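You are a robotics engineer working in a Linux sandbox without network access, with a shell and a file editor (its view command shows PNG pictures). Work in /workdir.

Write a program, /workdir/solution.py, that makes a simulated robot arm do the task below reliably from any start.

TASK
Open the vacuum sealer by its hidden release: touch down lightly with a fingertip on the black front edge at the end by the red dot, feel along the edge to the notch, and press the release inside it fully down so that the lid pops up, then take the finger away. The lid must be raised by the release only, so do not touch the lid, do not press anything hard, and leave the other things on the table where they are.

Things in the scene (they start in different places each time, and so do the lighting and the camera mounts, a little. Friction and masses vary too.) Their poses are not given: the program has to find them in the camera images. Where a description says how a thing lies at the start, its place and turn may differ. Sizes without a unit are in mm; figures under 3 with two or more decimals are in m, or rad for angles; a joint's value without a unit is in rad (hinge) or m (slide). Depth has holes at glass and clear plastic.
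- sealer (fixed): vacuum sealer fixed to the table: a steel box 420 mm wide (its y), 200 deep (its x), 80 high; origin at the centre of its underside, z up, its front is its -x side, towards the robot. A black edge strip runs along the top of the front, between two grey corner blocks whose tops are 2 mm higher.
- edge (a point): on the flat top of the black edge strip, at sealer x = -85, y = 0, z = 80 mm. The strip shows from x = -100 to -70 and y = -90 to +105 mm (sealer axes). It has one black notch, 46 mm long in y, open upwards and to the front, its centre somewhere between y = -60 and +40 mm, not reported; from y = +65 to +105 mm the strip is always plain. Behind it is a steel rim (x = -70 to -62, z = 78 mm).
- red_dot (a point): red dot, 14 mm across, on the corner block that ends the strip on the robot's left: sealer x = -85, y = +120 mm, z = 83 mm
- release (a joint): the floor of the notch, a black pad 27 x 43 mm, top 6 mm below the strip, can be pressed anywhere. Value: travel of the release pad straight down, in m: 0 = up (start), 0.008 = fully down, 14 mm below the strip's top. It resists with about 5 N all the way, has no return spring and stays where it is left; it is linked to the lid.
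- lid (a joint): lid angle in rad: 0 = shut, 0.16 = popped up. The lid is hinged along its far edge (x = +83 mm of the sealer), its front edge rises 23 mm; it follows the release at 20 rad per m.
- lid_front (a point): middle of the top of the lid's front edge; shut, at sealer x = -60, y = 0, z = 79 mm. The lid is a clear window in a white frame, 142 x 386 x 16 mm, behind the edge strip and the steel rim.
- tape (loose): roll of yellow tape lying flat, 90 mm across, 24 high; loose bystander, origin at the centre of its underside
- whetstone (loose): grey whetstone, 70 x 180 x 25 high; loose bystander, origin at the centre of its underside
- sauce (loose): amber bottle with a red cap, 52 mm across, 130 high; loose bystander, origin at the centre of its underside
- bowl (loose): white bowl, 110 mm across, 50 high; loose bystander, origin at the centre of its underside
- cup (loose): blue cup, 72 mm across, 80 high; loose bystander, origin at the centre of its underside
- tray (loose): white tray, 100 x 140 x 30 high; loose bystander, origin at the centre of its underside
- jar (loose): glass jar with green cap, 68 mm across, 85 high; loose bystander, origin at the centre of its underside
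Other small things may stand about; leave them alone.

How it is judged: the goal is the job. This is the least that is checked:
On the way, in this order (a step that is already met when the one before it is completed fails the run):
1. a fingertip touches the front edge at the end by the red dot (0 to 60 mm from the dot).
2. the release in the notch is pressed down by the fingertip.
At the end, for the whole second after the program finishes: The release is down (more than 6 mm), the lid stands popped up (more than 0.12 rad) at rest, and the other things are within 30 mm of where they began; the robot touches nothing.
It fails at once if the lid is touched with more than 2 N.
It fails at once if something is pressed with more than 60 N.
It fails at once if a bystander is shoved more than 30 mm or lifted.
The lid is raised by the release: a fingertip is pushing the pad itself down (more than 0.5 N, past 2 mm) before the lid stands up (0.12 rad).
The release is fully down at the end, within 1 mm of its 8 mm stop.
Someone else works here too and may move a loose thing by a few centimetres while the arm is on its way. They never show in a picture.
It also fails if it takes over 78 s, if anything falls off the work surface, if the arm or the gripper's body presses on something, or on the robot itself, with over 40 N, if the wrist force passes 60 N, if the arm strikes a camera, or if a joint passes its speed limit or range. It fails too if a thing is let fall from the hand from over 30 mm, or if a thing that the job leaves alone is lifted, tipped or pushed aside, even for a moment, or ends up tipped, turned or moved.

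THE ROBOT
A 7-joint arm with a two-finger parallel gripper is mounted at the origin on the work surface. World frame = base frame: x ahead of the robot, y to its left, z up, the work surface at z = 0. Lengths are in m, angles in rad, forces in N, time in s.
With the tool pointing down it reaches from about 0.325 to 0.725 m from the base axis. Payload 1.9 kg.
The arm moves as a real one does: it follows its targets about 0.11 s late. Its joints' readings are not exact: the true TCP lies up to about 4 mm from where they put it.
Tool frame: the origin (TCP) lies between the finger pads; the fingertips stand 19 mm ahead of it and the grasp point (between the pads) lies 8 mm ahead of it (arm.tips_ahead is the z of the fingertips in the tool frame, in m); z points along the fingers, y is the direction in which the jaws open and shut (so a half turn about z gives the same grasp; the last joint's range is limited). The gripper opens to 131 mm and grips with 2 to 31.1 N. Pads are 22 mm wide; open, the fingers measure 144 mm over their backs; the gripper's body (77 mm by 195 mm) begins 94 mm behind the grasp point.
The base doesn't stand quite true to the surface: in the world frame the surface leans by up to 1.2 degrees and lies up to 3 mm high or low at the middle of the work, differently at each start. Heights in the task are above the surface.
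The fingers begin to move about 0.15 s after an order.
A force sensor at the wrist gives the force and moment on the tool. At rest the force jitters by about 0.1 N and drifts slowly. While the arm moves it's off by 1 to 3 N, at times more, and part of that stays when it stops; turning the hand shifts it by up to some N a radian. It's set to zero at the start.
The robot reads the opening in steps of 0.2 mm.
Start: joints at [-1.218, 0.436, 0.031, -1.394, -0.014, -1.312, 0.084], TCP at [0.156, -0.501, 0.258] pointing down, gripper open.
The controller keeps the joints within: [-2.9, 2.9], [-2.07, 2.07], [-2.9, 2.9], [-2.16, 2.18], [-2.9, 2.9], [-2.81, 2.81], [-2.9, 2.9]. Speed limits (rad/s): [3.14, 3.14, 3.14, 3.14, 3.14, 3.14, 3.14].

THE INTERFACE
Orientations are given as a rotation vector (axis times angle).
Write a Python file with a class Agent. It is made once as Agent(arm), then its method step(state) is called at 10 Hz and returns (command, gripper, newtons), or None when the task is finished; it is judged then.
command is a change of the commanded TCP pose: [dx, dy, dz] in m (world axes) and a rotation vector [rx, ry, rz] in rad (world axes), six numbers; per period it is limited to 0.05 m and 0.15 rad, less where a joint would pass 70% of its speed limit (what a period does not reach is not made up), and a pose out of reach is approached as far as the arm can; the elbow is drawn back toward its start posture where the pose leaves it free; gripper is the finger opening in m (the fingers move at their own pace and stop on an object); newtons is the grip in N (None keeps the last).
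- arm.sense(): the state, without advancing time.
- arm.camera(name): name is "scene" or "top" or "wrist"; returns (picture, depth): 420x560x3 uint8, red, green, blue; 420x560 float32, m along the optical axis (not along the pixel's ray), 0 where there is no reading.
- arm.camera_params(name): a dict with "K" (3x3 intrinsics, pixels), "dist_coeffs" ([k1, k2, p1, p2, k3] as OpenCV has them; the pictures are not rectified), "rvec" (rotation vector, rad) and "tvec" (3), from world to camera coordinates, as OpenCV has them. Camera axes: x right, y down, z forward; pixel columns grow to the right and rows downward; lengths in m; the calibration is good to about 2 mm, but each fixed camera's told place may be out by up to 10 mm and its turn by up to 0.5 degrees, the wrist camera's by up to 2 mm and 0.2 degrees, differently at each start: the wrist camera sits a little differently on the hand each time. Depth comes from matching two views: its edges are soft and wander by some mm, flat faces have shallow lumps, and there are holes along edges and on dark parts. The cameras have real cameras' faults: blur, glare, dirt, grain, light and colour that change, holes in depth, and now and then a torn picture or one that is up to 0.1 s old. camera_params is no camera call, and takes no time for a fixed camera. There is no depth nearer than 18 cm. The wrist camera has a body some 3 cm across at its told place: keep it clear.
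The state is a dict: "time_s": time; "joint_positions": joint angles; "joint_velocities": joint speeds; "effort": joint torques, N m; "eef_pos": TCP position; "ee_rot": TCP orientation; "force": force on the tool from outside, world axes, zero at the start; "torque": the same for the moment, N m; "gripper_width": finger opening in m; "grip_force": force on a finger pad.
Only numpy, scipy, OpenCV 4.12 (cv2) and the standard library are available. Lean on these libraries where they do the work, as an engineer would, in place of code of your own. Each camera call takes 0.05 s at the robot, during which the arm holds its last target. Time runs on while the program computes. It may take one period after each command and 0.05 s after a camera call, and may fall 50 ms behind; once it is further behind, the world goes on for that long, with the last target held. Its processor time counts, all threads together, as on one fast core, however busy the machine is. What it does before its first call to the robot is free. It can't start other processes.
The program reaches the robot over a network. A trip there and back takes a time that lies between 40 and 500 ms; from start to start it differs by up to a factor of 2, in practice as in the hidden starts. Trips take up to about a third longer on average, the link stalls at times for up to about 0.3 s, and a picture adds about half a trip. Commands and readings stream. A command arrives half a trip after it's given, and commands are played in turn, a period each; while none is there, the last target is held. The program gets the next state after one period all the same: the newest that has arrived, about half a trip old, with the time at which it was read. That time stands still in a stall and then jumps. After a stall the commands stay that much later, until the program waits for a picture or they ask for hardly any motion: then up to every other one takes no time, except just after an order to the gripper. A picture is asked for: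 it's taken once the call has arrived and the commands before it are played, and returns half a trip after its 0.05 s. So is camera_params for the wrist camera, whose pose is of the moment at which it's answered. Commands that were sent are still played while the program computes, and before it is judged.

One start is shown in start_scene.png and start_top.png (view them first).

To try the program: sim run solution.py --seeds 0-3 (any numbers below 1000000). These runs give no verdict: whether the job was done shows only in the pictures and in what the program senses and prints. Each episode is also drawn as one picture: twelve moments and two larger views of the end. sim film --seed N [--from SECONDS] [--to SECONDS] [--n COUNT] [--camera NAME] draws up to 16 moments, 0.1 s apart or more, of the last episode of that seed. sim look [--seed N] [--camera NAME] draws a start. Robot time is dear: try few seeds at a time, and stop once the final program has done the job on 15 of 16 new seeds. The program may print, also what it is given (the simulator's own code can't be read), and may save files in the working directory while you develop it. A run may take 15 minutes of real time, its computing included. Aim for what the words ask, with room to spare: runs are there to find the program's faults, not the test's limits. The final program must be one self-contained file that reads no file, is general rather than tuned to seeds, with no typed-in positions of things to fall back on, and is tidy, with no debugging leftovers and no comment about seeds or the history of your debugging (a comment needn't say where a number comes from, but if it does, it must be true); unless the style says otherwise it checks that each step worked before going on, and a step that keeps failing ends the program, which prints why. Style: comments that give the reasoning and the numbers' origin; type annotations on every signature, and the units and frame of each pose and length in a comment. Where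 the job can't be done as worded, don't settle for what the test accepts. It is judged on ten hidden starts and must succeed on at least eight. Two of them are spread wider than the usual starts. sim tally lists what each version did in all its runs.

View /workdir/start_scene.png

View /workdir/start_top.png

```bash
cd /workdir; ls -la; sim --help; sim run --help; sim look --help; sim film --help; nproc
```

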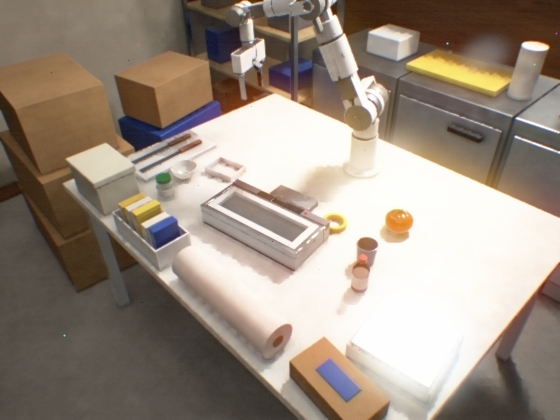

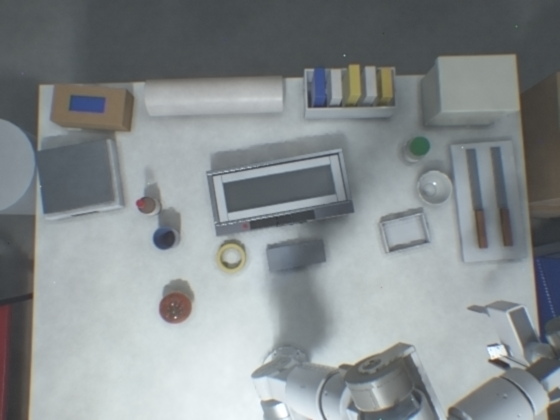

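```text
total 516
drwxr-xr-x  3 agent agent   4096 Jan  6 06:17 .
drwxr-xr-x 23 root  root    4096 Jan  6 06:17 ..
drwxr-xr-x  2 agent agent   4096 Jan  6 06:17 pics
-rw-r--r--  1 agent agent 282623 Jan  1  1970 start_scene.png
-rw-r--r--  1 agent agent 232827 Jan  1  1970 start_top.png
usage: sim [-h] {run,look,film,tally} ...

positional arguments:
  {run,look,film,tally}

options:
  -h, --help            show this help message and exit
usage: sim run [-h] [--seeds SEEDS] [--film] program

positional arguments:
  program

options:
  -h, --help     show this help message and exit
  --seeds SEEDS
  --film
usage: sim look [-h] [--seed SEED] [--camera CAMERA]

options:
  -h, --help       show this help message and exit
  --seed SEED
  --camera CAMERA
usage: sim film [-h] [--seed SEED] [--from START] [--to STOP] [--n N]
                [--camera CAMERA]

options:
  -h, --help       show this help message and exit
  --seed SEED
  --from START
  --to STOP
  --n N
  --camera CAMERA
4
```

```bash
cd /workdir; for s in 1 2 3 4 5 6; do sim look --seed $s --camera top; done; sim look --seed 1 --camera wrist; ls pics; python3 -c "import matplotlib; print(matplotlib.__version__)"
cat > probe.py <<'E'
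import numpy as np, pickle
class Agent:
    def __init__(s, arm):
        s.arm=arm
    def step(s, st):
        d={'st':st}
        for c in ('top','scene','wrist'):
            d[c]=(s.arm.camera(c), s.arm.camera_params(c))
            print(c,d[c][1], s.arm.sense()['time_s'])
        print(st, s.arm.tips_ahead, dir(s.arm))
        import time
        pickle.dump(d,open('/workdir/d0_%d.pkl'%int(time.time()*10%100000),'wb'))
        return None
E
sim run probe.py --seeds 1; ls . pics
```

```text
picture: /workdir/pics/look_1.png
picture: /workdir/pics/look_2.png
picture: /workdir/pics/look_3.png
picture: /workdir/pics/look_4.png
picture: /workdir/pics/look_5.png
picture: /workdir/pics/look_6.png
picture: /workdir/pics/look_7.png
look_1.png
look_2.png
look_3.png
look_4.png
look_5.png
look_6.png
look_7.png
seed 1: ran (2.98 s)
  peaks (forces smoothed over 0.04 s; joint_speed as a share of its limit): {'wrist_N': 0.02, 'joint_speed': 0.0}
  printed:
    top {'K': array([[384.58,   0.  , 279.5 ],
           [  0.  , 384.58, 209.5 ],
           [  0.  ,   0.  ,   1.  ]]), 'dist_coeffs': array([-0.05,  0.06,  0.  ,  0.  ,  0.  ]), 'rvec': array([ 2.14640117, -2.19081818,  0.10707191]), 'tvec': array([0.03404517, 0.5120082 , 1.18786919])} 0.3083
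    scene {'K': array([[469.06125,   0.     , 279.5    ],
           [  0.     , 469.06125, 209.5    ],
           [  0.     ,   0.     ,   1.     ]]), 'dist_coeffs': array([0., 0., 0., 0., 0.]), 'rvec': array([ 0.92614327,  2.40013891, -1.13415059]), 'tvec': array([ 0.35271428, -0.17679127,  1.94608224])} 0.7917
    wrist {'K': array([[378.35 ,   0.   , 280.375],
           [  0.   , 378.175, 209.85 ],
           [  0.   ,   0.   ,   1.   ]]), 'dist_coeffs': array([-0.028 ,  0.0185,  0.    ,  0.    ,  0.    ]), 'rvec': array([-0.46300132,  3.05289569,  0.35975377]), 'tvec': array([0.00442496, 0.47733746, 0.54112551])} 1.5417
    {'time_s': 0.0, 'joint_positions': array([-1.21849323,  0.43571899,  0.03257546, -1.39985831, -0.01185907,
           -1.3124558 ,  0.08369518]), 'joint_velocities': array([-0.00188517, -0.0003562 ,  0.00172884,  0.00158155,  0.00122265,
            0.00109321,  0.00064933]), 'effort': array([ 3.59497349e-01, -2.58151865e+01, -1.40300115e+00,  8.71970206e+00,
           -6.35693280e-01,  1.76320114e-04,  8.68382787e-03]), 'eef_pos': array([ 0.15559671, -0.49877137,  0.25526478]), 'ee_rot': array([-2.5254272 ,  1.85985348,  0.00641128]), 'force': array([0., 0., 0.]), 'torque': array([ 0.00255461, -0.00584484,  0.00172925]), 'grip_force': 0.0, 'gripper_width': 0.13122399999999998} 0.019 ['PlanningError', '__class__', '__delattr__', '__dict__', '__dir__', '__doc__', '__eq__', '__format__', '__ge__', '__getattribute__', '__getstate__', '__gt__', '__hash__', '__init__', '__init_subclass__', '__le__', '__lt__', '__module__', '__ne__', '__new__', '__reduce__', '__reduce_ex__', '__repr__', '__setattr__', '__sizeof__', '__str__', '__subclasshook__', '__weakref__', 'camera', 'camera_params', 'sense', 'tips_ahead']
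1 run
.:
d0_62929.pkl
pics
probe.py
start_scene.png
start_top.png

pics:
look_1.png
look_2.png
look_3.png
look_4.png
look_5.png
look_6.png
look_7.png
Traceback (most recent call last):
  File "<string>", line 1, in <module>
    import matplotlib; print(matplotlib.__version__)
    ^^^^^^^^^^^^^^^^^
ModuleNotFoundError: No module named 'matplotlib'
```

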